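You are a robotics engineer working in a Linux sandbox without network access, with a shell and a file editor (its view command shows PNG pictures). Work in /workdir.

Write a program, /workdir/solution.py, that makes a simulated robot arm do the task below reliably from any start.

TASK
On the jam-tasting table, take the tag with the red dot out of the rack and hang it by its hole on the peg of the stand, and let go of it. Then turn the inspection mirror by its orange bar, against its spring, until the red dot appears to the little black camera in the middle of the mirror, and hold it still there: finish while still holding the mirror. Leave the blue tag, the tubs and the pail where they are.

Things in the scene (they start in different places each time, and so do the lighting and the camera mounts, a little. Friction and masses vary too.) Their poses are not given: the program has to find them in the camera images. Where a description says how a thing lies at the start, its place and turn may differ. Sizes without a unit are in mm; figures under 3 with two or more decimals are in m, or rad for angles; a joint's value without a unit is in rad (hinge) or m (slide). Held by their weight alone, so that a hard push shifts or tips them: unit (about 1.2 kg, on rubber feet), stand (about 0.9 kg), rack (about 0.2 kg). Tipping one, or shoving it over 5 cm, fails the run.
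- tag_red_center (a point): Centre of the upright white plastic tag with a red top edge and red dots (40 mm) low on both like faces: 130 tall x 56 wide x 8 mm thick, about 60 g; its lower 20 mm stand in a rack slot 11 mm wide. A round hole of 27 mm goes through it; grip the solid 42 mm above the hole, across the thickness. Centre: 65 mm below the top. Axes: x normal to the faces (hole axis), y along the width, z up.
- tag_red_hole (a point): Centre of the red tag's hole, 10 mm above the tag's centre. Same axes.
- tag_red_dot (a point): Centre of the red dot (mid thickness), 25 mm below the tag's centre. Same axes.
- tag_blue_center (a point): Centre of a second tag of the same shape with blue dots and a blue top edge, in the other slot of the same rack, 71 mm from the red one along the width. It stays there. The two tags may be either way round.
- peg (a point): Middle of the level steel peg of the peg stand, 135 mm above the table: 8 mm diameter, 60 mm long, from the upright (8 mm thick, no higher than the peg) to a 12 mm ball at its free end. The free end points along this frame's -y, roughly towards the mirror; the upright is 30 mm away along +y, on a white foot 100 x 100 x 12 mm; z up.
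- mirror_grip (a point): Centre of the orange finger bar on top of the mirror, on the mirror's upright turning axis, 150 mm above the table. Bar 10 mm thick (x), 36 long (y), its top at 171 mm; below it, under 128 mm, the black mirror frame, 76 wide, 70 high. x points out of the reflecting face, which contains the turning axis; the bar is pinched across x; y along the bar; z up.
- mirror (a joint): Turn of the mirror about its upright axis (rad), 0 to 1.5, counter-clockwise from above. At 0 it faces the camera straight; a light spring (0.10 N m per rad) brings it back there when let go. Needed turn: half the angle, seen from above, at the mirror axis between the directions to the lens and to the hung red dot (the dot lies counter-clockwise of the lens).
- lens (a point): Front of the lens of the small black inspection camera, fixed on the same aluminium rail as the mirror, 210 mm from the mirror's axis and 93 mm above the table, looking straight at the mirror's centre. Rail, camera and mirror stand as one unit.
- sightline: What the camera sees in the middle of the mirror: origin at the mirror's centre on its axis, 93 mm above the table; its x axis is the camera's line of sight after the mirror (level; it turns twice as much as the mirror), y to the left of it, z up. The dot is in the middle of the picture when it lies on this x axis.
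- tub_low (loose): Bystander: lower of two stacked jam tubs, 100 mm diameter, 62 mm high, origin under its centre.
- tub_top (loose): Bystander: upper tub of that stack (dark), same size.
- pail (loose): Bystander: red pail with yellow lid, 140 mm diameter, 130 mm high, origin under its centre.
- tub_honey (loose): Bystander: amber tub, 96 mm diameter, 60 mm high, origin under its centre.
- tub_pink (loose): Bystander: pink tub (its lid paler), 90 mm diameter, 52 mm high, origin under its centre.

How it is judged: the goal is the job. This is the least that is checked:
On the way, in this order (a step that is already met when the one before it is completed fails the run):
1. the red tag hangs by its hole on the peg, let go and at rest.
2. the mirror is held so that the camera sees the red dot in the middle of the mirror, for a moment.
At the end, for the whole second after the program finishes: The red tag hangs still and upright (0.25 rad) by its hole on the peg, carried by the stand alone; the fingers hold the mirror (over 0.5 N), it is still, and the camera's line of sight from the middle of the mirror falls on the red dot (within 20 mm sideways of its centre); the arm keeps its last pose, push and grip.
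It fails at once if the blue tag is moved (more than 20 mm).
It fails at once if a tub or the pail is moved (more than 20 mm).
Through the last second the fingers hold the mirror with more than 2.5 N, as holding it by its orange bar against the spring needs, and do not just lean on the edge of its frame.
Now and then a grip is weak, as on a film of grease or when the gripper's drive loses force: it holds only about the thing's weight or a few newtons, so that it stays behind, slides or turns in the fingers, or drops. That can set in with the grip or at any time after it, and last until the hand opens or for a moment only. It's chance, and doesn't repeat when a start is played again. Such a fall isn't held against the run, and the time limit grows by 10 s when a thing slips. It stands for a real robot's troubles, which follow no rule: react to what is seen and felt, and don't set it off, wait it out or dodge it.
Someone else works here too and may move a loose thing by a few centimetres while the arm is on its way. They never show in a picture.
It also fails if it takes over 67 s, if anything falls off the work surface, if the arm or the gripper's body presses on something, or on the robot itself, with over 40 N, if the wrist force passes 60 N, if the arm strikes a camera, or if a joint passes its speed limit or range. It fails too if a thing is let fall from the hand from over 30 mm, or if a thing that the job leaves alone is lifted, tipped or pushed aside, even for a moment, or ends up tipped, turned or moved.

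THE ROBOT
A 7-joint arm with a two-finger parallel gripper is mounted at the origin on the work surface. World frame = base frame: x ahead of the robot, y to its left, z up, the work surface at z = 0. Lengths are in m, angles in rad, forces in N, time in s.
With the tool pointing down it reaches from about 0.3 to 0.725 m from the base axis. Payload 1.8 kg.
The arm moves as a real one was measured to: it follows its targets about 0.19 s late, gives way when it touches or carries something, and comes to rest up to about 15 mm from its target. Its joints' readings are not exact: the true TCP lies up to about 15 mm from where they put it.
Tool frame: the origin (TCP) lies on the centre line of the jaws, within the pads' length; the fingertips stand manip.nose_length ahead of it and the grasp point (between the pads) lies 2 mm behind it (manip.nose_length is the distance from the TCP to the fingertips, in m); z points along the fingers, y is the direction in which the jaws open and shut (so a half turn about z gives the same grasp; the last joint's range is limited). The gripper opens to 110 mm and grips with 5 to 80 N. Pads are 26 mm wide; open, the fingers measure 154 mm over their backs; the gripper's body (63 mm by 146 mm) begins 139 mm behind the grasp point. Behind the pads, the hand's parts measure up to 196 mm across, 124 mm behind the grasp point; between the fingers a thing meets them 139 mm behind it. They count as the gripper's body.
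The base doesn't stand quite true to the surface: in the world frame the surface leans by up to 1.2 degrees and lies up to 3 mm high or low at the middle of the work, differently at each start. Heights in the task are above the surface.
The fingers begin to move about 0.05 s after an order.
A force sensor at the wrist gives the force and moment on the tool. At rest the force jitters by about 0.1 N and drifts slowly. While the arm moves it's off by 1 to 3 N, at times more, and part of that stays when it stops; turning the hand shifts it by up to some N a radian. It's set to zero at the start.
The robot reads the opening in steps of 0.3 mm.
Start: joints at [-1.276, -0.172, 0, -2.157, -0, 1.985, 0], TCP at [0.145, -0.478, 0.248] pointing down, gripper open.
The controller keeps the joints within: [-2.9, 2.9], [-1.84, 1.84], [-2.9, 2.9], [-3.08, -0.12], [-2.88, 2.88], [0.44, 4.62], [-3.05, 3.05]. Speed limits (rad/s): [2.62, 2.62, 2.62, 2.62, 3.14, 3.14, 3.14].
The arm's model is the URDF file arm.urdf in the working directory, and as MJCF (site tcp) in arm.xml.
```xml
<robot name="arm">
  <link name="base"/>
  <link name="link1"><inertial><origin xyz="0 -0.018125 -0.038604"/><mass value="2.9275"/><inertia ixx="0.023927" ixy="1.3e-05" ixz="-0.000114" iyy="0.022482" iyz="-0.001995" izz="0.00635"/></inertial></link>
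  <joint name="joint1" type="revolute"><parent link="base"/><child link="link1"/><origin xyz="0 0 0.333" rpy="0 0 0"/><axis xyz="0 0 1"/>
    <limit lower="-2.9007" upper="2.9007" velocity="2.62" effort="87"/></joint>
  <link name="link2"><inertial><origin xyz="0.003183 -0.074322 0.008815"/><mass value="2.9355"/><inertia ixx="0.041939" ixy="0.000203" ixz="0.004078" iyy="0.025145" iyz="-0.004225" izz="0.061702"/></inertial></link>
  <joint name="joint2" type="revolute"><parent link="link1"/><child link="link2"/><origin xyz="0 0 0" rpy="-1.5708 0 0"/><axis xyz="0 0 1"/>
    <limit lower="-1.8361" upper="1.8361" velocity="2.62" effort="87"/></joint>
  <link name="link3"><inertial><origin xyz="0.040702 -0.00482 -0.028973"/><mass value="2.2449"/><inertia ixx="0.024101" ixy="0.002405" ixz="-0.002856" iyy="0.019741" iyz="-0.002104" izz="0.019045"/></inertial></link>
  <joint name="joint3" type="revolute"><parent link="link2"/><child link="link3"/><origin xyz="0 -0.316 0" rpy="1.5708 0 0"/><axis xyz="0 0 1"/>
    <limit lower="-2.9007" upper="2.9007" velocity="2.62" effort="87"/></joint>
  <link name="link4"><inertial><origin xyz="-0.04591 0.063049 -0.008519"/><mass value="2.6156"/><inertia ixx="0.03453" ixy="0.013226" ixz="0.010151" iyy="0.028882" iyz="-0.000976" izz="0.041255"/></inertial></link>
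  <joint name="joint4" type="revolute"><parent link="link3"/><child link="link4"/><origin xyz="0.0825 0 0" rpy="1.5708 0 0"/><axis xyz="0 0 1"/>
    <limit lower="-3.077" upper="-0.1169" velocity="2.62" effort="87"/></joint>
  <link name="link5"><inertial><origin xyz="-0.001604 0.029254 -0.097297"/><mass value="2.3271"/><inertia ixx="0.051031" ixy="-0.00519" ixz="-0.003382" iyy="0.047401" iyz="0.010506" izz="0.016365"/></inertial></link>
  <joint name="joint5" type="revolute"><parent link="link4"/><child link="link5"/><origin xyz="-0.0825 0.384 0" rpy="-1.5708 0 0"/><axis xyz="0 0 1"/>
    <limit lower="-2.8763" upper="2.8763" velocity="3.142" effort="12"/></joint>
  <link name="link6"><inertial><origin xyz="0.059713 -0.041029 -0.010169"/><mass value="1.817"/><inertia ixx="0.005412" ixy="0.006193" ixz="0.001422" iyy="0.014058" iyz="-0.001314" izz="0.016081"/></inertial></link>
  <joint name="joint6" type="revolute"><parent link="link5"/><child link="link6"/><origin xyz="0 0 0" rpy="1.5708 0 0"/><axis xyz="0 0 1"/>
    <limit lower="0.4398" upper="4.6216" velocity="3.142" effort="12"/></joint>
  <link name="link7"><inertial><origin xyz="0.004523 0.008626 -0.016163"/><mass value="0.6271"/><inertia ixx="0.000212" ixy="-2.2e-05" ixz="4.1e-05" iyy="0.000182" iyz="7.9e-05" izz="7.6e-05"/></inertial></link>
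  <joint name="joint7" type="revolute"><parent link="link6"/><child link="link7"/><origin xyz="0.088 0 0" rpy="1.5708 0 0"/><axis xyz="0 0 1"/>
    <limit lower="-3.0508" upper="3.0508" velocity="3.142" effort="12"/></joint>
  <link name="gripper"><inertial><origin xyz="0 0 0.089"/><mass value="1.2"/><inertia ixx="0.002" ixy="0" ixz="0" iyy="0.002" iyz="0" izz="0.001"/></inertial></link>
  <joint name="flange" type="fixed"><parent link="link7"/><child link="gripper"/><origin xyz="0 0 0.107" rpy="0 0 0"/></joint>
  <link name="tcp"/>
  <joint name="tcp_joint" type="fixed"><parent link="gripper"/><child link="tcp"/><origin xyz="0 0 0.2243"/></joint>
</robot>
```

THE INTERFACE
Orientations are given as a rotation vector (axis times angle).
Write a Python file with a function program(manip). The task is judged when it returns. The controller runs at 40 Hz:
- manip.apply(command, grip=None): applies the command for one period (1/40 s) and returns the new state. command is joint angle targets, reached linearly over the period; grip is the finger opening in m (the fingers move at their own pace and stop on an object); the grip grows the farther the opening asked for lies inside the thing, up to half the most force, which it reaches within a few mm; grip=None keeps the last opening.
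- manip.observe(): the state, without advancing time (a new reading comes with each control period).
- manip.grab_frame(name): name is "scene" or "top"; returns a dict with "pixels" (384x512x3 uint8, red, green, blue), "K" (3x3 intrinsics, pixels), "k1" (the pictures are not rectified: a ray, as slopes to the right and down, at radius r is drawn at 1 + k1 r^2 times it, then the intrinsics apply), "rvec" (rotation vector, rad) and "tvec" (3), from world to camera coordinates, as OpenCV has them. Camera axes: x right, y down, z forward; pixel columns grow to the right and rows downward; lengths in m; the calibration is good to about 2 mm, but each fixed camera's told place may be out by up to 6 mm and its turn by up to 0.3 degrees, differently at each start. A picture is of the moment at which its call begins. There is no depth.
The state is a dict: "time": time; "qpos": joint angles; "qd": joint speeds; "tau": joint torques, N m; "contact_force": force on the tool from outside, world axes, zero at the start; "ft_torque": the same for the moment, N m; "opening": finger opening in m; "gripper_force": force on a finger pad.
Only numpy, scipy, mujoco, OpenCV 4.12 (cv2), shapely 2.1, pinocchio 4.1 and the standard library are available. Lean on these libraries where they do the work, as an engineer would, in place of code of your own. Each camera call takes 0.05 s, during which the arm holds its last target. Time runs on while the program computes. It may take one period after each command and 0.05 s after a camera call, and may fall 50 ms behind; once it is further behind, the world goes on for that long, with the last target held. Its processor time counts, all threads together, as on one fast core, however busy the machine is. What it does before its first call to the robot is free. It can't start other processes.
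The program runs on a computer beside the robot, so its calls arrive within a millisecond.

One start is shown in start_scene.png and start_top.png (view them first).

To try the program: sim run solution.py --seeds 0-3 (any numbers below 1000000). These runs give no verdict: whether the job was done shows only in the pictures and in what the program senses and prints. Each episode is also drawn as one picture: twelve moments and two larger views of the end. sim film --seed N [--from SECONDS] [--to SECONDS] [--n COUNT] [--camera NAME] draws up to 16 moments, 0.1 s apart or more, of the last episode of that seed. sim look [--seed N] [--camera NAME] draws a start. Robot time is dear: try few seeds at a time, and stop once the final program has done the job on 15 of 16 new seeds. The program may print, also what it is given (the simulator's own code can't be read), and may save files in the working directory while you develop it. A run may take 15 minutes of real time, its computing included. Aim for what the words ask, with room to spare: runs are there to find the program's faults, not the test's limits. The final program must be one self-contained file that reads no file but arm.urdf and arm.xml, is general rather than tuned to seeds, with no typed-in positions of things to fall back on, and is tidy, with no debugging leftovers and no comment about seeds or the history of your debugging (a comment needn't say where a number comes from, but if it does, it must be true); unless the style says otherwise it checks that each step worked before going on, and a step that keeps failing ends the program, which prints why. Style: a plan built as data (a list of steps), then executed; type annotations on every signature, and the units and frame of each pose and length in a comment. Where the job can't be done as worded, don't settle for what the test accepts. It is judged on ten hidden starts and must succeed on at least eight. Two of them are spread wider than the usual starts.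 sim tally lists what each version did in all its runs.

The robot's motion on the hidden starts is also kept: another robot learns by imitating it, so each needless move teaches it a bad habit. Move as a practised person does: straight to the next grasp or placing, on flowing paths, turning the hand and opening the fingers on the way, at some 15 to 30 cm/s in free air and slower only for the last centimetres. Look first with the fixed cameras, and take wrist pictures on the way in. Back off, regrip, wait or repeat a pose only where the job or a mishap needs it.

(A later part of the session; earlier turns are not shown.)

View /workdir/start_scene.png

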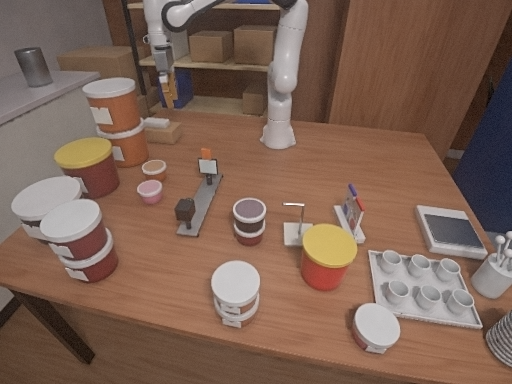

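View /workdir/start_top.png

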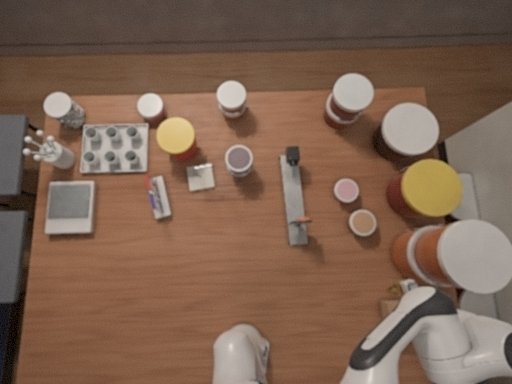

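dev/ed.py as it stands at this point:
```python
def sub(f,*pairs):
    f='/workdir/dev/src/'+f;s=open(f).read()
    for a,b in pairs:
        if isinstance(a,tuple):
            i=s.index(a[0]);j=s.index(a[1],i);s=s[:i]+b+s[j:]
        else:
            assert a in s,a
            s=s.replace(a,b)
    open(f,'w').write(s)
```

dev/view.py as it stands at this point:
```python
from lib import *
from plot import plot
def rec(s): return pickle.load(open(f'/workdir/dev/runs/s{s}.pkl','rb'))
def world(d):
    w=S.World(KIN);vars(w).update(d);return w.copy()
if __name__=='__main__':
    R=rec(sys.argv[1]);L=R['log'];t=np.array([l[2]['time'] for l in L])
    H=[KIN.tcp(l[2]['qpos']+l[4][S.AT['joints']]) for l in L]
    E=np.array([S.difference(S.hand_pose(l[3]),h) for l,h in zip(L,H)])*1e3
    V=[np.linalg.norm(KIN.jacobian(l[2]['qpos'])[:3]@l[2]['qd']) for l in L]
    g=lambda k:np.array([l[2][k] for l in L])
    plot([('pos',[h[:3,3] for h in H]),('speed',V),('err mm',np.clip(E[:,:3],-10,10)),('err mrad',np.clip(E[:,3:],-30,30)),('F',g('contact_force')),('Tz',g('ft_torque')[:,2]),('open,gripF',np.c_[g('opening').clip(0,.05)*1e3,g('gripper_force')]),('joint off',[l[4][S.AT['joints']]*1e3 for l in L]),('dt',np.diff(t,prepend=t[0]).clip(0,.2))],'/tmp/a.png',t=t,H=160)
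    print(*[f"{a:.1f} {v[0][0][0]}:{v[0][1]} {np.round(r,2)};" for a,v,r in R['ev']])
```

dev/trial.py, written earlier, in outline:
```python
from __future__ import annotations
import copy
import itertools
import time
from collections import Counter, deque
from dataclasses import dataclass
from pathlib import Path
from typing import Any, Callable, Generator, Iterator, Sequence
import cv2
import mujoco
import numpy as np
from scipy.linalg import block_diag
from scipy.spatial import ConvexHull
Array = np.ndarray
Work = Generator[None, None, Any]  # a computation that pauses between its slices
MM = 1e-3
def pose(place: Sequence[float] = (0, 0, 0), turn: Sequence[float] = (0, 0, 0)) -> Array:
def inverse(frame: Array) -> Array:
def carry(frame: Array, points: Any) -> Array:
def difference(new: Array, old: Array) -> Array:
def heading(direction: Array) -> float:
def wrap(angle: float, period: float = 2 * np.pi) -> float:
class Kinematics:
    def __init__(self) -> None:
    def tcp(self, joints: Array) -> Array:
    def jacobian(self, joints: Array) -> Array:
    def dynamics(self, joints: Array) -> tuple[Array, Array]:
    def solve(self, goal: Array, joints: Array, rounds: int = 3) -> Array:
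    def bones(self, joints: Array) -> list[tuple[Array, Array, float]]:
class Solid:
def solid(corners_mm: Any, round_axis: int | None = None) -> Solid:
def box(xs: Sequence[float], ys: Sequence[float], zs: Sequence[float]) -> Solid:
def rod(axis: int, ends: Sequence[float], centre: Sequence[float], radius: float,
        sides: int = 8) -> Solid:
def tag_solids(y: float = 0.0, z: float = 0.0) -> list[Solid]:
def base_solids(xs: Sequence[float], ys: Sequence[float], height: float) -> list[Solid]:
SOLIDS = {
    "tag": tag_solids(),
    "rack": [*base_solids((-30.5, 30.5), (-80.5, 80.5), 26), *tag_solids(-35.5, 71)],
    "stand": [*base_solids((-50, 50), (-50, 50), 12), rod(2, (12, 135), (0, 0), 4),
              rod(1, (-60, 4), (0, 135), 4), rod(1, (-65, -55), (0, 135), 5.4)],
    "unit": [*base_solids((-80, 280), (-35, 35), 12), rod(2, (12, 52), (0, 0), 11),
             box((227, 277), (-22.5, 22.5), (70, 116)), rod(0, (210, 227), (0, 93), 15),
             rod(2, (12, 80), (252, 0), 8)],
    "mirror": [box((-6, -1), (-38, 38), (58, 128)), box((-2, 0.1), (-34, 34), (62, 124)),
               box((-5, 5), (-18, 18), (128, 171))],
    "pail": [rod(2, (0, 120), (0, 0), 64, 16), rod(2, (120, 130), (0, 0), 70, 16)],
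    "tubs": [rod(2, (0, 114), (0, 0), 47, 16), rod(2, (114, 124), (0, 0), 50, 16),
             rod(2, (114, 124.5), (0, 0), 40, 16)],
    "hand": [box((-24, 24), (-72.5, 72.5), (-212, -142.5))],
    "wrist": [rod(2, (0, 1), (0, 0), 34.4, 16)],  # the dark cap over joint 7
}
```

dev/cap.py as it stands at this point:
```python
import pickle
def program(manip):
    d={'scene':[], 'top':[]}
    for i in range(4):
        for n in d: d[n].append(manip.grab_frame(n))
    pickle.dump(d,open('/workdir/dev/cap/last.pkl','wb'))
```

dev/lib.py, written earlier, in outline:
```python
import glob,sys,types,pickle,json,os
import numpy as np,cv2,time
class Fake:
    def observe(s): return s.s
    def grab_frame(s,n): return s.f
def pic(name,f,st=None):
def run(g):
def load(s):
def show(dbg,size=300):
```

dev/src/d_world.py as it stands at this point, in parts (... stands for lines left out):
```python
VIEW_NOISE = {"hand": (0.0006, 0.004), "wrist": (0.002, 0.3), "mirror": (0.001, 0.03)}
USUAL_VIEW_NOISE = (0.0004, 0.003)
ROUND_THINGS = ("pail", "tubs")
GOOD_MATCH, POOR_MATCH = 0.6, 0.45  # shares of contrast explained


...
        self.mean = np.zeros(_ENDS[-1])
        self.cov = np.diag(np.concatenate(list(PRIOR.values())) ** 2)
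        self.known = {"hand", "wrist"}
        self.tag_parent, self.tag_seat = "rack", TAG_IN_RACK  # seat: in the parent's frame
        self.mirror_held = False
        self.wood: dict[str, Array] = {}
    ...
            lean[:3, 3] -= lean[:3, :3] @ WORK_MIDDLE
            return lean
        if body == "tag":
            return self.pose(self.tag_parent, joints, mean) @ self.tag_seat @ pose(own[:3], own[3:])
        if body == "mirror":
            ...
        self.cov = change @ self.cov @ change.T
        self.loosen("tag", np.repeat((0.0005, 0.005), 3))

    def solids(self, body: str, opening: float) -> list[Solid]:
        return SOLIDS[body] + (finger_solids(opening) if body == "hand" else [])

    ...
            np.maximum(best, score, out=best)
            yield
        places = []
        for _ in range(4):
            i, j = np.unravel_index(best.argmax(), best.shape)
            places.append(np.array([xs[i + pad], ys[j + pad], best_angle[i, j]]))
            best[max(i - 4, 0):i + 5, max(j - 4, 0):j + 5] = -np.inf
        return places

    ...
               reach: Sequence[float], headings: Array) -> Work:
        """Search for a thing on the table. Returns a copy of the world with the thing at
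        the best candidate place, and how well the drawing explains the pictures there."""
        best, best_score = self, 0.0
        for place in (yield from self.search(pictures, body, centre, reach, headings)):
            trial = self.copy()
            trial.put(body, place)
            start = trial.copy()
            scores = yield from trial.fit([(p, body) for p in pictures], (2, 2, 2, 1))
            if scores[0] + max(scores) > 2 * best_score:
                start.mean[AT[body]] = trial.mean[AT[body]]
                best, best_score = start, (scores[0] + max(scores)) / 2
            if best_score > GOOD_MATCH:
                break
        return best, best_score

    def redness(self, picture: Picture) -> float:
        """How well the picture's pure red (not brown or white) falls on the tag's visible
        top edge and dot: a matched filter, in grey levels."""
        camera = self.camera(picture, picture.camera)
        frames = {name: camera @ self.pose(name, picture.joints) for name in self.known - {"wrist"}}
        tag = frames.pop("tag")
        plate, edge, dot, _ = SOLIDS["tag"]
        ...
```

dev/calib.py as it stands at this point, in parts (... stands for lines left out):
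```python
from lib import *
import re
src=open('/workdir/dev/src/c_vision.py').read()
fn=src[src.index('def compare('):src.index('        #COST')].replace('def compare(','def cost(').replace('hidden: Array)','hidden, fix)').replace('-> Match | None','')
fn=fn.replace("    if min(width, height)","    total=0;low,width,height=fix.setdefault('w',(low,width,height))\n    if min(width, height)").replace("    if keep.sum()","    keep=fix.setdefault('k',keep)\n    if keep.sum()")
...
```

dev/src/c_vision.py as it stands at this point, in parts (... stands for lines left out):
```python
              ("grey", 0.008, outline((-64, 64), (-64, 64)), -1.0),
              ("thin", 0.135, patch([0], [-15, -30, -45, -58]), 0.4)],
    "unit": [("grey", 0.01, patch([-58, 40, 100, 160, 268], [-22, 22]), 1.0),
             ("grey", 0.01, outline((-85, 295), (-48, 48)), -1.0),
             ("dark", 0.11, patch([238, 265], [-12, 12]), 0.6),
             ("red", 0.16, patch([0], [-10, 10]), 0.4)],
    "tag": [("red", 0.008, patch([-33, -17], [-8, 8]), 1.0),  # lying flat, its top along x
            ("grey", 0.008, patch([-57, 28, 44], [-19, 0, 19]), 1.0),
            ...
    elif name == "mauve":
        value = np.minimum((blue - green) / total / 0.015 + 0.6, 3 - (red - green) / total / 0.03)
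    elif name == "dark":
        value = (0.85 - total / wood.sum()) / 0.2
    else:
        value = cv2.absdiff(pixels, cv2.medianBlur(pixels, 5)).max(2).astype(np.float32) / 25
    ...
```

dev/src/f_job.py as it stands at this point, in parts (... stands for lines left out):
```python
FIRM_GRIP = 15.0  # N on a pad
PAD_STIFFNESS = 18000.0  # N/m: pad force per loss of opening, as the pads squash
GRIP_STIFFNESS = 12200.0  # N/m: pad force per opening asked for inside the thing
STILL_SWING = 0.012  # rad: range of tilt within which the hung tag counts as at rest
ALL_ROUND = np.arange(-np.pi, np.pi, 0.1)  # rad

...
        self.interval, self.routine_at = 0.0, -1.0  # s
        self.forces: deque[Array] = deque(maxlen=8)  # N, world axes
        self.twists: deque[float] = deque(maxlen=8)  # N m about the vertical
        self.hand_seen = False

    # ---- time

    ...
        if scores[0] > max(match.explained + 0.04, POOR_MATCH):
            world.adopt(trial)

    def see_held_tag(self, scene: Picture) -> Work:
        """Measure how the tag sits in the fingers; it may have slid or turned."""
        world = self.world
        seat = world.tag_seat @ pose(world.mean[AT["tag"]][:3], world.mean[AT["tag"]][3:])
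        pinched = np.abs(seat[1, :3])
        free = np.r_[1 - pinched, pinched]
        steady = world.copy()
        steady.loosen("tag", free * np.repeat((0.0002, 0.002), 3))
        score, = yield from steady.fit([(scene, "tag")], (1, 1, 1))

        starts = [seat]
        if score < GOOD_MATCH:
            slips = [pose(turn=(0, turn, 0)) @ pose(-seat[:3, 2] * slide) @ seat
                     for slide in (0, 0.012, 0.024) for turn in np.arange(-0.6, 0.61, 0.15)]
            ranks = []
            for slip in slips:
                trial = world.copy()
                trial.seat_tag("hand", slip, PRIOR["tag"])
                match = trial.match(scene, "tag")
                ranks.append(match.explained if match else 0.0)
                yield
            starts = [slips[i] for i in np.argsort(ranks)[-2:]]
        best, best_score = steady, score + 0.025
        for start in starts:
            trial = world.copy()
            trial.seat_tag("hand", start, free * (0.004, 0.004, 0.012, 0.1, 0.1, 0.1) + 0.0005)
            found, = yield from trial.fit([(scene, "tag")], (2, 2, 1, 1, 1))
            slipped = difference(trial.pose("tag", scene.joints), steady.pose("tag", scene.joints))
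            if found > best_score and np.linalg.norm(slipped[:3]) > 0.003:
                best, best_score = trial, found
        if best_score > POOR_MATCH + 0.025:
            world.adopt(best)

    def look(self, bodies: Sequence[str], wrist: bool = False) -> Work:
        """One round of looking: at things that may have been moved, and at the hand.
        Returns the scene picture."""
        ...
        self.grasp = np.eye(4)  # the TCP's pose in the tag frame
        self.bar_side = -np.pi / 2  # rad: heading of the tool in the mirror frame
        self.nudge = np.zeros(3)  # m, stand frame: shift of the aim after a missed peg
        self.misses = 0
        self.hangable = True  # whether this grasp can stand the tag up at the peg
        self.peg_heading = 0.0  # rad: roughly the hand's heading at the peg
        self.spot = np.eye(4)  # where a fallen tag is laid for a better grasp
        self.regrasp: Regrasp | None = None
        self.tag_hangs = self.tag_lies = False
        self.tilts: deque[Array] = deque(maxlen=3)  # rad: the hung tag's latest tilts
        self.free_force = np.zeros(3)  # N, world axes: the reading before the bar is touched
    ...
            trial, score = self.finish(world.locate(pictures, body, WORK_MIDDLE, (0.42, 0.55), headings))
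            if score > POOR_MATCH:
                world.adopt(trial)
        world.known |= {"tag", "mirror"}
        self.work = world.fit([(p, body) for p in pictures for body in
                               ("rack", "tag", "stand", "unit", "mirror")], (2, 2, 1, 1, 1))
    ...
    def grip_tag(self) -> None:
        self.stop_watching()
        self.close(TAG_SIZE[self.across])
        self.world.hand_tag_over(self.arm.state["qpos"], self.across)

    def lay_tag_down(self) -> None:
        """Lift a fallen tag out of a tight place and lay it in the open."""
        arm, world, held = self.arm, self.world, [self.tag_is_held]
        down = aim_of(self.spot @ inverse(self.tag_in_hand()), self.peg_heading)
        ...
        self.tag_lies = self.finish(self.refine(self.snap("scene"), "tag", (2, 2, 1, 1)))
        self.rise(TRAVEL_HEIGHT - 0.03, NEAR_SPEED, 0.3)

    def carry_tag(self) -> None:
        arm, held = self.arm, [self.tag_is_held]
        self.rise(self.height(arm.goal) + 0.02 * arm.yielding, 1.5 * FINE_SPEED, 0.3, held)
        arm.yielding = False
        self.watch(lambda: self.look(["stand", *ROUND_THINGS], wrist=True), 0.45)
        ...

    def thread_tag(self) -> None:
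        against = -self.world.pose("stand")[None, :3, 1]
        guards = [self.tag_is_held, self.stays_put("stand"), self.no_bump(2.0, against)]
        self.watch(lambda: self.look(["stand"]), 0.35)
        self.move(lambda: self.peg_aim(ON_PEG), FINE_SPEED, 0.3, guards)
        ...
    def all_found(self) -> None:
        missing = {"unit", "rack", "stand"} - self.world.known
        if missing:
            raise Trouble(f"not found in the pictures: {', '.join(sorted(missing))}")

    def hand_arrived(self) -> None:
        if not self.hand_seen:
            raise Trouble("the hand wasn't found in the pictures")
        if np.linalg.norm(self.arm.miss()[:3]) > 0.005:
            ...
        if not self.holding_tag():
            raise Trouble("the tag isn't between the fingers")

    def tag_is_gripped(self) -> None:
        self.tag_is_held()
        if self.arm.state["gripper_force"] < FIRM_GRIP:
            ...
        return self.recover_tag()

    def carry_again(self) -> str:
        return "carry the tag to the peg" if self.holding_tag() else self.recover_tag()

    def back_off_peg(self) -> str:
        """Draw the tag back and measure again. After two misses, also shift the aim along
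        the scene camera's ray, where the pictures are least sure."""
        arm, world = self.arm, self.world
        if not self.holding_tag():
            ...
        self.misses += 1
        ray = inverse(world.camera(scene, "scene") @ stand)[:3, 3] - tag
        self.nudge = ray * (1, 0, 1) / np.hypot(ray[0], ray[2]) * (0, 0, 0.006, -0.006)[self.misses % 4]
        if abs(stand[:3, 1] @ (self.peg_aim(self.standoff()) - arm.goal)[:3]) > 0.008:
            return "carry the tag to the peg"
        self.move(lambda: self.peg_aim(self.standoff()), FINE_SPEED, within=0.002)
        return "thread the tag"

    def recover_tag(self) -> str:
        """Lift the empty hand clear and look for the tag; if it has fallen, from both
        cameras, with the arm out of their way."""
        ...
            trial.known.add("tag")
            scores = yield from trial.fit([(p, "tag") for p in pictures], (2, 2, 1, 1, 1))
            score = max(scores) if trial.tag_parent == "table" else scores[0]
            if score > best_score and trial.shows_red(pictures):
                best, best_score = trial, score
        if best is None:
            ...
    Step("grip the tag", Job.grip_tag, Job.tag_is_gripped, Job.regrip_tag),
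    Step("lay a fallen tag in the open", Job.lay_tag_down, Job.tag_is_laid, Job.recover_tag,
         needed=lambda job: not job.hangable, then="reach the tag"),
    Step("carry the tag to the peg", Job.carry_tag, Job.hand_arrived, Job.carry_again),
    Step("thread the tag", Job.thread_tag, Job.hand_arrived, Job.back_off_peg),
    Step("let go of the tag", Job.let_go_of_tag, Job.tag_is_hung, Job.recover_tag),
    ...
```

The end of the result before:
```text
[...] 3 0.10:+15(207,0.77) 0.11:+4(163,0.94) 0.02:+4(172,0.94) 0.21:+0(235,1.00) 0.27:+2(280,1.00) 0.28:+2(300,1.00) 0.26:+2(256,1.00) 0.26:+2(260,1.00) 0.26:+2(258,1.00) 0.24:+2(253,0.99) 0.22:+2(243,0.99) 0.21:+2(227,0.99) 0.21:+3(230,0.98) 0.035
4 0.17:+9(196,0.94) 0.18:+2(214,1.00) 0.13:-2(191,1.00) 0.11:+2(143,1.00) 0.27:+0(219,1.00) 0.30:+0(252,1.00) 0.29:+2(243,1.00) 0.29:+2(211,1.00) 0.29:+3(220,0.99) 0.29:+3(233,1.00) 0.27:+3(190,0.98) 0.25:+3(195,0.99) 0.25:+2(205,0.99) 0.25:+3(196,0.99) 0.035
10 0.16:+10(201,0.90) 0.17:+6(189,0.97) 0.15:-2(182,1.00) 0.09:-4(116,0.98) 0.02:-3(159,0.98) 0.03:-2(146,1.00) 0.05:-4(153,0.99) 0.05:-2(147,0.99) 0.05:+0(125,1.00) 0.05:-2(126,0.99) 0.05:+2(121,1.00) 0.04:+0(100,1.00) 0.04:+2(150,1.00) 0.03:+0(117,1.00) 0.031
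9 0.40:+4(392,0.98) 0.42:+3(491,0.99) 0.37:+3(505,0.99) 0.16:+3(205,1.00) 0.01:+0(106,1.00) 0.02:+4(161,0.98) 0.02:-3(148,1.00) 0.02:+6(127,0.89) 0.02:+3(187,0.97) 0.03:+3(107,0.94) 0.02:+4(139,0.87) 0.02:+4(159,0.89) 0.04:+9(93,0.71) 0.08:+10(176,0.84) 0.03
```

```bash
cd /workdir; python - <<'E'
import sys;sys.path.insert(0,'dev')
from ed import sub
sub('d_world.py',('    def solids(self','''    def allow_slip(self, joints: Array, slide: float, turn: float) -> None:
        """Allow that the held tag has slid down (m) and turned about the pads (rad)."""
        down = -self.pose("tag", joints)[2, :3]
        jaws, pads = self.tag_seat[1, :3], inverse(self.tag_seat)[:3, 3]
        for way in (np.r_[down - jaws * (down @ jaws), 0, 0, 0] * slide,
                    np.r_[np.cross(pads, jaws), jaws] * turn):
            self.cov[AT["tag"], AT["tag"]] += np.outer(way, way)

    def solids(self'''))
E
cat > dev/t6.py <<'E'
from view import *
for s in(0,1,2,3,4,10,9):
  R=rec(s);P=[p for p in R['pics'] if p[0]=='scene' and p[3]['tag_parent']=='hand'][:12];first=P[0][3]
  for true in(0,8,18):
    o=[]
    for n,f,st,wd in P:
        w=world(wd);p=pic(n,f,st);w.seat_tag('hand',first['tag_seat']@S.pose((0,0,true*1e-3)),[.0005]*3+[.003]*3);w.allow_slip(p.joints,.012,.02)
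        e,=run(w.fit([(p,'tag')],eval(sys.argv[1])));m=w.mean[S.AT['tag']]*1e3;sd=np.sqrt(w.cov[S.AT['tag'],S.AT['tag']][2,2])*1e3
        T=w.camera(p,n)@w.pose('tag',p.joints);ob=abs(T[:3,0]@T[:3,3])/np.linalg.norm(T[:3,3])
        o.append((f"{ob:.2f}:" if true==0 else '     ')+f"{-m[2]:+5.1f}~{sd:.1f}")
    print(f'{s:2d} {true:2d}',*o)
E
OMP_NUM_THREADS=1 python dev/t6.py '(2,2,1,1,1)'
```

```text
 0  0 0.37: -0.1~0.9 0.37: +0.0~0.8 0.33: +0.5~0.8 0.27: +0.5~0.8 0.19: -0.2~0.9 0.14: -1.6~1.0 0.13: -0.1~1.0 0.12: -1.0~1.1 0.13: +1.5~1.1 0.13: -0.6~1.1
 0  8       +7.2~0.9       +7.9~0.8       +8.3~0.8       +8.4~0.9       +6.9~0.9       +6.5~1.0       +6.6~1.0       +4.9~1.1       +8.6~1.1       +5.7~1.1
 0 18       +2.3~0.9       +2.1~1.0       +0.7~1.1      +10.6~1.1       +0.8~1.2       +2.8~1.3       +6.1~1.2       +0.8~1.2       +4.9~1.3       +0.6~1.3
 1  0 0.49: -0.3~1.0 0.52: -0.4~0.8 0.44: -0.1~0.8 0.24: -0.5~0.8 0.06: -1.6~0.9 0.00: -2.9~0.9 0.01: -0.7~0.9 0.01: -1.1~0.9 0.01: -1.6~1.0 0.00: -2.4~1.0 0.03: -0.9~0.9 0.05: -0.9~0.9
 1  8       +7.1~1.0       +7.5~0.8       +7.4~0.8       +7.3~0.8       +3.5~1.0       -2.0~1.0       +3.1~1.0       +2.0~0.9       +3.1~1.0       +1.9~1.0       +2.1~1.0       +1.3~0.9
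 1 18       +7.2~1.1      +11.2~1.0       +7.8~0.9       +5.1~1.0       -1.6~1.0       -3.2~1.0       -0.9~1.0       -0.8~1.0       -0.1~1.1       -1.6~1.1       -1.0~1.0       +0.2~0.9
 2  0 0.39: +8.8~1.1 0.39: +1.5~0.9 0.30: +1.9~0.9 0.26: +1.8~0.9 0.24: +1.7~1.0 0.23: +4.2~1.1 0.23: +3.4~1.1 0.20: +1.9~0.9 0.18: +3.0~0.9 0.19: +2.0~1.0
 2  8      +15.3~1.1       +9.1~0.9       +9.9~0.9       +9.8~0.9       +9.6~0.9      +11.7~1.1      +10.6~1.0       +7.4~1.0       +5.0~0.9       +8.2~1.0
 2 18      +13.0~1.3       +5.0~1.3      +18.6~0.9      +17.0~1.0      +17.3~1.0      +19.9~1.1      +16.7~1.1       +6.8~1.2       +4.8~1.2       +1.6~1.1
 3  0 0.10: +0.4~1.4 0.11: +0.7~1.0 0.02: +0.1~1.0 0.21: -0.5~0.8 0.27: -0.1~0.8 0.27: +0.1~0.9 0.26: +1.0~0.9 0.26: +1.1~0.9 0.26: +1.0~0.9 0.24: +1.3~0.9 0.22: +2.2~0.9 0.21: +1.9~0.9
 3  8       +1.9~1.8       +8.7~1.0       +8.1~1.0       +7.7~0.8       +8.0~0.8       +8.1~0.8       +8.9~0.9       +9.2~0.9       +9.1~0.9       +9.3~0.9       +8.8~0.9       +8.4~0.9
 3 18       +8.4~2.2      +16.4~1.0      +14.2~1.0      +17.8~0.8      +18.0~0.8      +18.1~0.8      +18.9~0.9      +19.3~0.9      +19.2~0.9      +19.5~0.9      +11.8~1.0       +8.6~1.0
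 4  0 0.17: +2.5~1.2 0.18: +0.2~1.0 0.13: +0.7~0.9 0.11: +0.2~1.1 0.27: +0.0~0.9 0.30: +1.6~0.9 0.29: +1.4~0.8 0.29: +2.3~1.0 0.29: +2.1~0.9 0.29: +1.8~0.9 0.27: +3.5~0.9 0.25: +1.8~0.9
 4  8       +5.4~1.2       +7.8~1.0       +7.0~1.0       +3.3~1.2       +7.1~0.9       +9.0~0.9       +8.8~0.8      +10.1~1.0       +9.0~0.9       +8.8~0.9      +10.4~0.9       +8.3~0.9
 4 18       +7.4~1.3       +0.3~1.3       -1.1~1.1       -0.0~1.2      +11.2~1.1      +16.3~1.0      +15.8~1.1      +18.8~0.9      +17.8~0.9      +17.2~0.9      +18.7~1.0       +9.5~1.1
10  0 0.16: -0.5~1.1 0.17: -0.6~1.1 0.15: -1.9~0.9 0.09: -3.3~1.0 0.02: -1.3~1.0 0.03: +3.3~1.1 0.05: -0.5~1.0 0.05: +0.4~1.1 0.05: -2.4~1.3 0.05: -0.5~1.0 0.05: -0.0~1.1 0.04: -0.7~1.2
10  8       +3.2~1.1       +4.8~1.1       +3.4~0.9       +0.5~1.1       +3.5~1.1       +7.1~1.2       +6.4~1.0       +8.0~1.1       +2.0~1.2       +5.0~1.2       +6.2~1.1       +2.8~1.3
10 18       +6.4~1.5       +3.6~1.2       +1.0~1.0       -1.2~1.0       -2.7~1.2       +2.3~1.2      +13.0~1.2      +10.4~1.3       +5.7~1.3       +3.5~1.3       +3.5~1.2       +1.0~1.3
 9  0 0.39: +5.9~1.1 0.42: +3.8~0.9 0.37: +2.2~0.8 0.16: +1.3~0.9 0.01: -1.3~1.4 0.02: -3.6~1.3 0.02: -1.2~1.3 0.02: +1.5~1.5 0.02: +4.0~1.4 0.03: +2.1~1.1 0.02: +3.6~1.2 0.02: +1.7~1.0
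 9  8      +12.5~1.1      +10.8~0.9      +10.1~0.8       +7.5~0.9       +5.4~1.4       -2.2~1.3       -0.4~1.4       +5.8~1.6      +11.3~1.4      +10.1~1.1       +8.9~1.2       +8.5~1.0
 9 18      +14.2~1.2       +4.8~1.1       +5.6~1.1       +8.1~1.2       +1.3~1.6       -5.8~1.5       -1.6~1.4       +4.9~1.7      +12.9~1.3      +20.0~1.1       +7.9~1.4       +8.7~1.1
```

```bash
cd /workdir; python - <<'E'
import sys;sys.path.insert(0,'dev')
from ed import sub
sub('c_vision.py',('[-12, 12]), 0.6)','[-12, 12]), 0.25)'),('[-10, 10]), 0.4)','[-10, 10]), 0.25)'),
('''             ("grey", 0.01, outline((-85, 295), (-48, 48)), -1.0),''','''             ("grey", 0.01, patch([-60, 10, 80, 150, 220], [-50, 50]), -0.9),
             ("grey", 0.01, patch([-96, 300], [-20, 20]), -0.3),'''),
('value = (0.85 - total / wood.sum()) / 0.2','value = np.minimum((0.95 - total / wood.sum()) / 0.2, 1.7 - 2.2 * np.abs(red - blue) / total / warmth)'))
sub('d_world.py',
('for _ in range(4):','for _ in range(6):'),
('best[max(i - 4, 0):i + 5, max(j - 4, 0):j + 5]','best[max(i - 6, 0):i + 7, max(j - 6, 0):j + 7]'),
(('        best, best_score = self, 0.0','    def redness'),'''        best, best_score = self, 0.0
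        parts = [body] + ["mirror"] * (body == "unit")
        for place in (yield from self.search(pictures, body, centre, reach, headings)):
            trial = self.copy()
            trial.put(body, place)
            trial.known.update(parts)
            start = trial.copy()
            scores = yield from trial.fit([(p, part) for part in parts for p in pictures], (2, 2, 2, 1))
            scores = np.reshape(scores, (len(parts), -1))
            score = (scores[:, 0] + scores.max(1)).min() / 2
            if score > best_score:
                start.mean[AT[body]] = trial.mean[AT[body]]
                best, best_score = start, score
            if best_score > GOOD_MATCH:
                break
        return best, best_score

'''),
('GOOD_MATCH, POOR_MATCH =','RED_ENOUGH = 50.0  # grey levels, from World.redness\nGOOD_MATCH, POOR_MATCH ='))
sub('f_job.py',
('trial.shows_red(pictures)','max(map(trial.redness, pictures)) > RED_ENOUGH'),
('world.known |= {"tag", "mirror"}','''world.known.add("tag")
        self.tag_in_rack = max(map(world.redness, pictures)) > RED_ENOUGH'''),
('self.tag_hangs = self.tag_lies = False','self.tag_in_rack = self.tag_lies = self.tag_hangs = False  # as last seen'),
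('''{', '.join(sorted(missing))}")
''','''{', '.join(sorted(missing))}")
        if not self.tag_in_rack:
            raise Trouble("the red tag isn't seen in the rack")
'''),
(('    def see_held_tag','    def look('),'''    def see_held_tag(self, scene: Picture) -> Work:
        """Refine the held tag's pose, and note how far its hole seems to have slipped.
        Seen edge on, that is only a hint, so the slip is not taken over here."""
        loose = self.world.copy()
        loose.allow_slip(scene.joints, 0.012, 0.03)
        score, = yield from loose.fit([(scene, "tag")], (2, 2, 1, 1))
        holes = [carry(w.pose("tag", scene.joints), HOLE) for w in (loose, self.world)]
        self.slips.append(np.linalg.norm(holes[0] - holes[1]) if score > POOR_MATCH else np.inf)
        if self.slips[-1] < SLIP_LIMIT:
            yield from self.refine(scene, "tag", (1, 1))

    def measure_held_tag(self, scene: Picture) -> Work:
        """Find anew how the tag sits in the fingers, from a picture that shows its face.
        Says whether it was found."""
        world = self.world
        down = -self.arm.hand()[2, :3] * (1, 0, 1)  # tool frame, between the pads
        trials = []
        for slide, turn in itertools.product(np.arange(-0.008, 0.033, 0.008), np.arange(-0.75, 0.76, 0.15)):
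            trial = world.copy()
            trial.seat_tag("hand", pose(down * slide, (0, turn, 0)) @ world.tag_seat,
                           np.repeat((0.001, 0.005), 3))
            trials.append((trial.redness(scene), trial))
            yield
        best, best_score = None, POOR_MATCH
        for _, trial in sorted(trials, key=lambda t: -t[0])[:4]:
            trial.allow_slip(scene.joints, 0.01, 0.15)
            score, = yield from trial.fit([(scene, "tag")], (2, 2, 2, 1, 1, 1))
            if score > best_score:
                best, best_score = trial, score
        if best is not None:
            world.adopt(best)
        return best is not None

'''),
('        self.hand_seen = False\n','        self.slips: deque[float] = deque(maxlen=3)  # m: the latest hints of a slip\n        self.hand_seen = False\n'),
('STILL_SWING =','SLIP_LIMIT = 0.005  # m: a greater shift of the hole in the fingers must be measured\nSTILL_SWING ='),
('''        self.world.hand_tag_over(self.arm.state["qpos"], self.across)
''','''        self.world.hand_tag_over(self.arm.state["qpos"], self.across)
        self.slips.clear()
        self.grasp_known, self.nudge = True, np.zeros(3)
'''),
('        self.misses = 0\n','        self.misses = 0\n        self.grasp_known = True  # false once the tag may have slipped in the fingers\n'),
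('''    def carry_tag(self) -> None:
        arm, held = self.arm, [self.tag_is_held]
''','''    def show_tag(self) -> None:
        """Turn the tag's face towards the scene camera and measure how it's held."""
        arm, held = self.arm, [self.tag_is_held]
        self.rise(self.carry_height() + 0.015, NEAR_SPEED, 0.2, held)
        scene = self.snap("scene")
        tag = self.world.pose("tag", scene.joints)
        ray = inverse(self.world.camera(scene, "scene"))[:3, 3] - tag[:3, 3]
        off_edge = wrap(heading(tag[:3, 1]) - heading(ray), np.pi)
        shown = arm.goal + (0, 0, 0, np.copysign(max(0.8 - abs(off_edge), 0), off_edge), 0, 0)
        if self.across == 1:  # a grip across the width slips in a way that shows edge on
            shown = arm.goal
        self.move(lambda: shown, NEAR_SPEED, -0.05, held)
        scene = self.snap("scene")
        self.finish(self.refine(scene, "hand", (2, 1, 1)))
        self.grasp_known = self.finish(self.measure_held_tag(scene))
        self.slips.clear()

    def carry_tag(self) -> None:
        arm, held = self.arm, [self.tag_is_held, self.tag_sits_tight]
'''),
('guards = [self.tag_is_held, self.stays_put("stand"), self.no_bump(2.0','guards = [self.tag_is_held, self.stays_put("stand"), self.no_bump(2.0'),
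('''    def tag_is_gripped(''','''    def tag_sits_tight(self) -> None:
        if len(self.slips) == 3 and np.median(self.slips) > SLIP_LIMIT:
            self.grasp_known = False
            raise Trouble("the tag seems to have slipped in the fingers")

    def grasp_is_known(self) -> None:
        if not self.grasp_known:
            raise Trouble("the tag isn't seen in the fingers")

    def tag_is_gripped('''),
('return "carry the tag to the peg" if self.holding_tag()','return "measure a slipped tag" if self.holding_tag()'),
('''"""Draw the tag back and measure again. After two misses, also shift the aim along
        the scene camera's ray, where the pictures are least sure."""''','''"""Draw the tag back, to measure the stand and the grasp again. After two misses,
        also shift the aim along the scene camera's ray, where the pictures are least sure."""'''),
(('        if abs(stand[:3, 1] @ (self.peg_aim','    def recover_tag'),'''        self.grasp_known = False
        return "measure a slipped tag"

'''),
('''    Step("carry the tag to''','''    Step("measure a slipped tag", Job.show_tag, Job.grasp_is_known, Job.carry_again,
         needed=lambda job: not job.grasp_known),
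    Step("carry the tag to'''),
)
E
cat > dev/cap.py <<'E'
import pickle
def program(manip):
    d={n:[manip.grab_frame(n)] for n in ('scene','top')}
    k=int(abs(d['scene'][0]['tvec'][0])*1e7);print('KEY',k)
    pickle.dump(d,open(f'/workdir/dev/cap/{k}.pkl','wb'))
E
sim run dev/cap.py --seeds 12-41 | awk '/^seed [0-9]+:/{s=$2;sub(":","",s)} /^ *KEY/{system("mv dev/cap/"$2".pkl dev/cap/s"s".pkl")}'
cat > dev/t7.py <<'E'
from lib import *
class M:
    def __init__(s,k): s.d=pickle.load(open(f'/workdir/dev/cap/s{k}.pkl','rb'));s.t=0
    def observe(s): return dict(time=s.t,qpos=Q0,qd=Q0*0,opening=.11,contact_force=np.zeros(3),ft_torque=np.zeros(3),gripper_force=0)
    def apply(s,c,g): s.t+=.025;return s.observe()
    def grab_frame(s,n): return s.d[n][0]
for k in range(42):
    j=S.Job(M(k));j.survey();t=j.arm.now;sc=np.array(run(j.work));w=j.world;P=load(k)
    print(k,round(t,2),len(w.known),sc.round(2),*[w.mean[S.AT[b]].round(2) for b in('rack','stand','unit')],[int(w.redness(p)) for p in P],round(j.standoff(),3),(w.mean[13:15]*1e3).round())
E
OMP_NUM_THREADS=1 python dev/t7.py
```

```text
0 0.5 9 [0.7  0.79 0.76 0.62 0.71 0.78 0.82 0.83 0.86 0.92] [ 0.42  0.43 -1.5 ] [0.5  0.23 0.11] [ 0.49 -0.31 -0.2 ] [518, 460] -0.084 [13. -1.]
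1 0.48 9 [0.78 0.78 0.72 0.7  0.74 0.84 0.82 0.83 0.85 0.92] [0.43 0.37 1.92] [ 0.6   0.2  -0.04] [ 0.44 -0.27  0.18] [543, 382] -0.084 [2. 8.]
2 0.5 9 [0.79 0.86 0.75 0.79 0.78 0.79 0.84 0.84 0.82 0.86] [ 0.49  0.27 -2.24] [ 0.66  0.16 -0.22] [ 0.41 -0.2  -0.16] [718, 355] -0.084 [16. -3.]
3 0.48 9 [0.86 0.81 0.71 0.74 0.8  0.74 0.76 0.83 0.85 0.92] [0.62 0.27 1.48] [ 0.58  0.05 -0.18] [ 0.39 -0.19  0.04] [514, 293] -0.084 [  2. -21.]
4 0.48 9 [0.8  0.76 0.69 0.79 0.79 0.82 0.81 0.8  0.82 0.83] [0.6  0.22 1.69] [ 0.51  0.07 -0.17] [ 0.56 -0.13 -0.17] [467, 326] -0.084 [-3. 13.]
5 0.5 9 [0.82 0.85 0.72 0.7  0.74 0.78 0.76 0.85 0.84 0.8 ] [ 0.47  0.29 -2.24] [ 0.59  0.01 -0.23] [ 0.45 -0.14 -0.09] [636, 381] -0.084 [16.  2.]
6 0.48 9 [0.76 0.79 0.7  0.74 0.73 0.82 0.74 0.78 0.81 0.87] [ 0.47  0.36 -1.23] [ 0.69  0.04 -0.09] [ 0.4  -0.18 -0.05] [561, 355] -0.084 [-0.  8.]
7 0.53 9 [0.76 0.63 0.76 0.76 0.79 0.8  0.81 0.65 0.78 0.87] [0.44 0.33 1.53] [0.62 0.16 0.17] [ 0.42 -0.21 -0.1 ] [398, 415] -0.084 [13. -7.]
8 0.48 9 [0.77 0.79 0.72 0.81 0.82 0.8  0.8  0.84 0.85 0.92] [0.47 0.27 1.29] [ 0.58  0.12 -0.07] [ 0.44 -0.14  0.11] [290, 259] -0.084 [-7.  5.]
9 0.45 9 [0.83 0.82 0.76 0.73 0.8  0.73 0.76 0.82 0.83 0.87] [ 0.49  0.27 -2.24] [0.44 0.07 0.21] [ 0.43 -0.25  0.11] [680, 379] -0.084 [-4. 11.]
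10 0.5 9 [0.65 0.62 0.75 0.67 0.68 0.78 0.72 0.79 0.83 0.82] [0.52 0.33 1.51] [0.44 0.03 0.17] [ 0.52 -0.23 -0.14] [447, 380] -0.084 [ 6. 19.]
11 0.5 9 [0.76 0.76 0.73 0.75 0.72 0.8  0.78 0.85 0.83 0.89] [0.44 0.25 1.96] [ 0.45  0.1  -0.18] [ 0.46 -0.17 -0.18] [427, 170] -0.084 [-9. -3.]
12 0.48 9 [0.78 0.87 0.75 0.76 0.74 0.82 0.85 0.83 0.79 0.78] [ 0.45  0.45 -1.33] [ 0.5   0.05 -0.2 ] [ 0.47 -0.13 -0.13] [899, 476] -0.084 [-11. -17.]
13 0.53 9 [0.78 0.75 0.65 0.74 0.74 0.77 0.77 0.84 0.79 0.82] [ 0.52  0.3  -1.38] [ 0.53  0.07 -0.25] [ 0.52 -0.07 -0.1 ] [609, 312] -0.084 [4. 2.]
14 0.45 9 [0.78 0.79 0.74 0.73 0.77 0.77 0.82 0.84 0.78 0.83] [0.59 0.32 0.82] [0.61 0.05 0.11] [ 0.48 -0.32  0.15] [514, 377] -0.084 [ -8. -12.]
15 0.48 9 [0.78 0.86 0.69 0.72 0.73 0.86 0.84 0.84 0.82 0.85] [0.39 0.42 1.94] [ 0.65  0.16 -0.08] [ 0.51 -0.09 -0.18] [827, 418] -0.084 [14. -8.]
16 0.5 9 [0.76 0.81 0.75 0.8  0.72 0.8  0.76 0.84 0.85 0.88] [ 0.44  0.24 -1.17] [0.47 0.01 0.17] [ 0.47 -0.17 -0.06] [695, 356] -0.084 [-8.  3.]
17 0.48 9 [0.78 0.71 0.75 0.76 0.75 0.78 0.76 0.83 0.81 0.85] [0.46 0.25 1.74] [0.58 0.07 0.05] [ 0.44 -0.29 -0.05] [386, 312] -0.084 [14. -7.]
18 0.48 9 [0.73 0.72 0.69 0.7  0.69 0.82 0.83 0.78 0.85 0.87] [0.57 0.26 1.51] [0.61 0.14 0.05] [ 0.46 -0.25 -0.17] [389, 266] -0.084 [  5. -19.]
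19 0.48 9 [0.79 0.85 0.76 0.77 0.7  0.81 0.74 0.8  0.86 0.84] [0.4  0.25 1.73] [0.51 0.14 0.02] [ 0.42 -0.12 -0.17] [463, 346] -0.084 [  6. -11.]
20 0.45 9 [0.79 0.8  0.73 0.69 0.74 0.79 0.79 0.8  0.85 0.83] [ 0.48  0.21 -2.07] [0.63 0.01 0.24] [ 0.45 -0.25  0.01] [527, 397] -0.084 [-12. -16.]
21 0.48 9 [0.79 0.81 0.75 0.74 0.79 0.79 0.79 0.83 0.81 0.83] [ 0.44  0.37 -0.91] [ 0.43  0.05 -0.2 ] [ 0.5  -0.1  -0.16] [842, 333] -0.084 [-5. 11.]
22 0.48 9 [0.78 0.79 0.73 0.76 0.81 0.78 0.8  0.8  0.84 0.84] [0.46 0.26 1.31] [0.45 0.1  0.17] [ 0.45 -0.28  0.06] [437, 444] -0.084 [-5. 10.]
23 0.48 9 [0.75 0.76 0.71 0.77 0.82 0.79 0.74 0.83 0.81 0.85] [ 0.6   0.29 -2.08] [ 0.48  0.11 -0.15] [ 0.45 -0.17 -0.16] [553, 346] -0.084 [-12.  -9.]
24 0.48 9 [0.8  0.76 0.76 0.73 0.78 0.76 0.83 0.78 0.78 0.81] [ 0.49  0.31 -1.97] [ 0.44  0.18 -0.21] [ 0.43 -0.27  0.  ] [522, 358] -0.084 [11. -7.]
25 0.53 9 [0.79 0.87 0.66 0.69 0.74 0.8  0.84 0.84 0.79 0.84] [0.42 0.23 1.82] [0.47 0.02 0.15] [ 0.43 -0.16 -0.06] [466, 302] -0.084 [-9. 14.]
26 0.48 9 [0.79 0.79 0.74 0.76 0.79 0.78 0.82 0.8  0.77 0.86] [0.56 0.24 1.52] [ 0.6   0.12 -0.17] [ 0.51 -0.15  0.09] [421, 314] -0.084 [-5.  7.]
27 0.53 9 [0.78 0.72 0.7  0.76 0.81 0.73 0.85 0.8  0.77 0.9 ] [ 0.41  0.25 -1.75] [ 0.68  0.02 -0.15] [ 0.54 -0.11 -0.07] [422, 396] -0.084 [ 10. -16.]
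28 0.5 9 [0.77 0.76 0.72 0.74 0.8  0.8  0.75 0.81 0.83 0.89] [ 0.46  0.28 -1.39] [0.6  0.15 0.23] [ 0.46 -0.11 -0.19] [558, 306] -0.084 [ -1. -15.]
29 0.48 9 [0.78 0.83 0.75 0.78 0.79 0.78 0.79 0.82 0.84 0.83] [0.39 0.23 1.24] [ 0.5   0.07 -0.06] [ 0.42 -0.21 -0.09] [413, 346] -0.084 [-17.  -5.]
30 0.48 9 [0.8  0.86 0.72 0.77 0.81 0.84 0.8  0.75 0.85 0.88] [ 0.44  0.44 -1.03] [ 0.65  0.11 -0.19] [ 0.39 -0.18  0.04] [1075, 448] -0.075 [-14. -13.]
31 0.48 9 [0.77 0.79 0.59 0.78 0.81 0.83 0.77 0.85 0.82 0.85] [0.63 0.24 1.66] [ 0.49  0.11 -0.15] [ 0.53 -0.18 -0.01] [473, 373] -0.084 [  5. -17.]
32 0.48 9 [0.74 0.76 0.7  0.79 0.77 0.78 0.8  0.85 0.87 0.86] [0.65 0.29 1.87] [0.62 0.1  0.08] [ 0.4  -0.27 -0.07] [729, 380] -0.075 [ -2. -10.]
33 0.48 9 [0.78 0.78 0.73 0.7  0.7  0.82 0.78 0.81 0.85 0.8 ] [0.52 0.37 0.96] [0.6  0.1  0.02] [ 0.4  -0.25 -0.1 ] [389, 441] -0.084 [-2. 13.]
34 0.48 9 [0.82 0.83 0.71 0.73 0.82 0.84 0.85 0.75 0.82 0.86] [0.4  0.43 1.93] [0.63 0.09 0.21] [ 0.42 -0.21  0.06] [682, 398] -0.084 [2. 3.]
35 0.5 9 [0.77 0.7  0.77 0.84 0.82 0.8  0.83 0.74 0.82 0.86] [0.62 0.28 1.05] [0.56 0.05 0.2 ] [ 0.49 -0.13  0.18] [586, 414] -0.084 [4. 3.]
36 0.48 9 [0.84 0.81 0.7  0.77 0.79 0.82 0.77 0.8  0.81 0.83] [ 0.47  0.35 -1.69] [0.52 0.11 0.19] [ 0.39 -0.31 -0.04] [518, 432] -0.084 [-3.  9.]
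37 0.48 9 [0.86 0.87 0.71 0.77 0.76 0.75 0.76 0.84 0.8  0.9 ] [ 0.54  0.19 -1.85] [ 0.48  0.04 -0.22] [ 0.44 -0.14  0.08] [377, 381] -0.084 [-18.   1.]
38 0.48 9 [0.73 0.8  0.73 0.69 0.77 0.74 0.74 0.83 0.81 0.83] [0.56 0.21 0.83] [ 0.52 -0.02 -0.01] [ 0.41 -0.29  0.05] [585, 295] -0.084 [-19. -14.]
39 0.5 9 [0.82 0.88 0.69 0.75 0.76 0.8  0.82 0.87 0.83 0.83] [0.47 0.45 2.09] [ 0.6   0.14 -0.14] [ 0.46 -0.16 -0.08] [868, 400] -0.084 [  8. -17.]
40 0.45 9 [0.73 0.73 0.77 0.69 0.72 0.68 0.7  0.82 0.85 0.93] [ 0.48  0.4  -1.84] [ 0.48  0.24 -0.09] [ 0.48 -0.28 -0.18] [567, 455] -0.084 [-3. 21.]
41 0.48 9 [0.84 0.82 0.82 0.76 0.82 0.78 0.72 0.81 0.81 0.89] [ 0.59  0.25 -1.21] [0.53 0.09 0.04] [ 0.5  -0.21  0.13] [737, 353] -0.084 [-18.  -4.]
```

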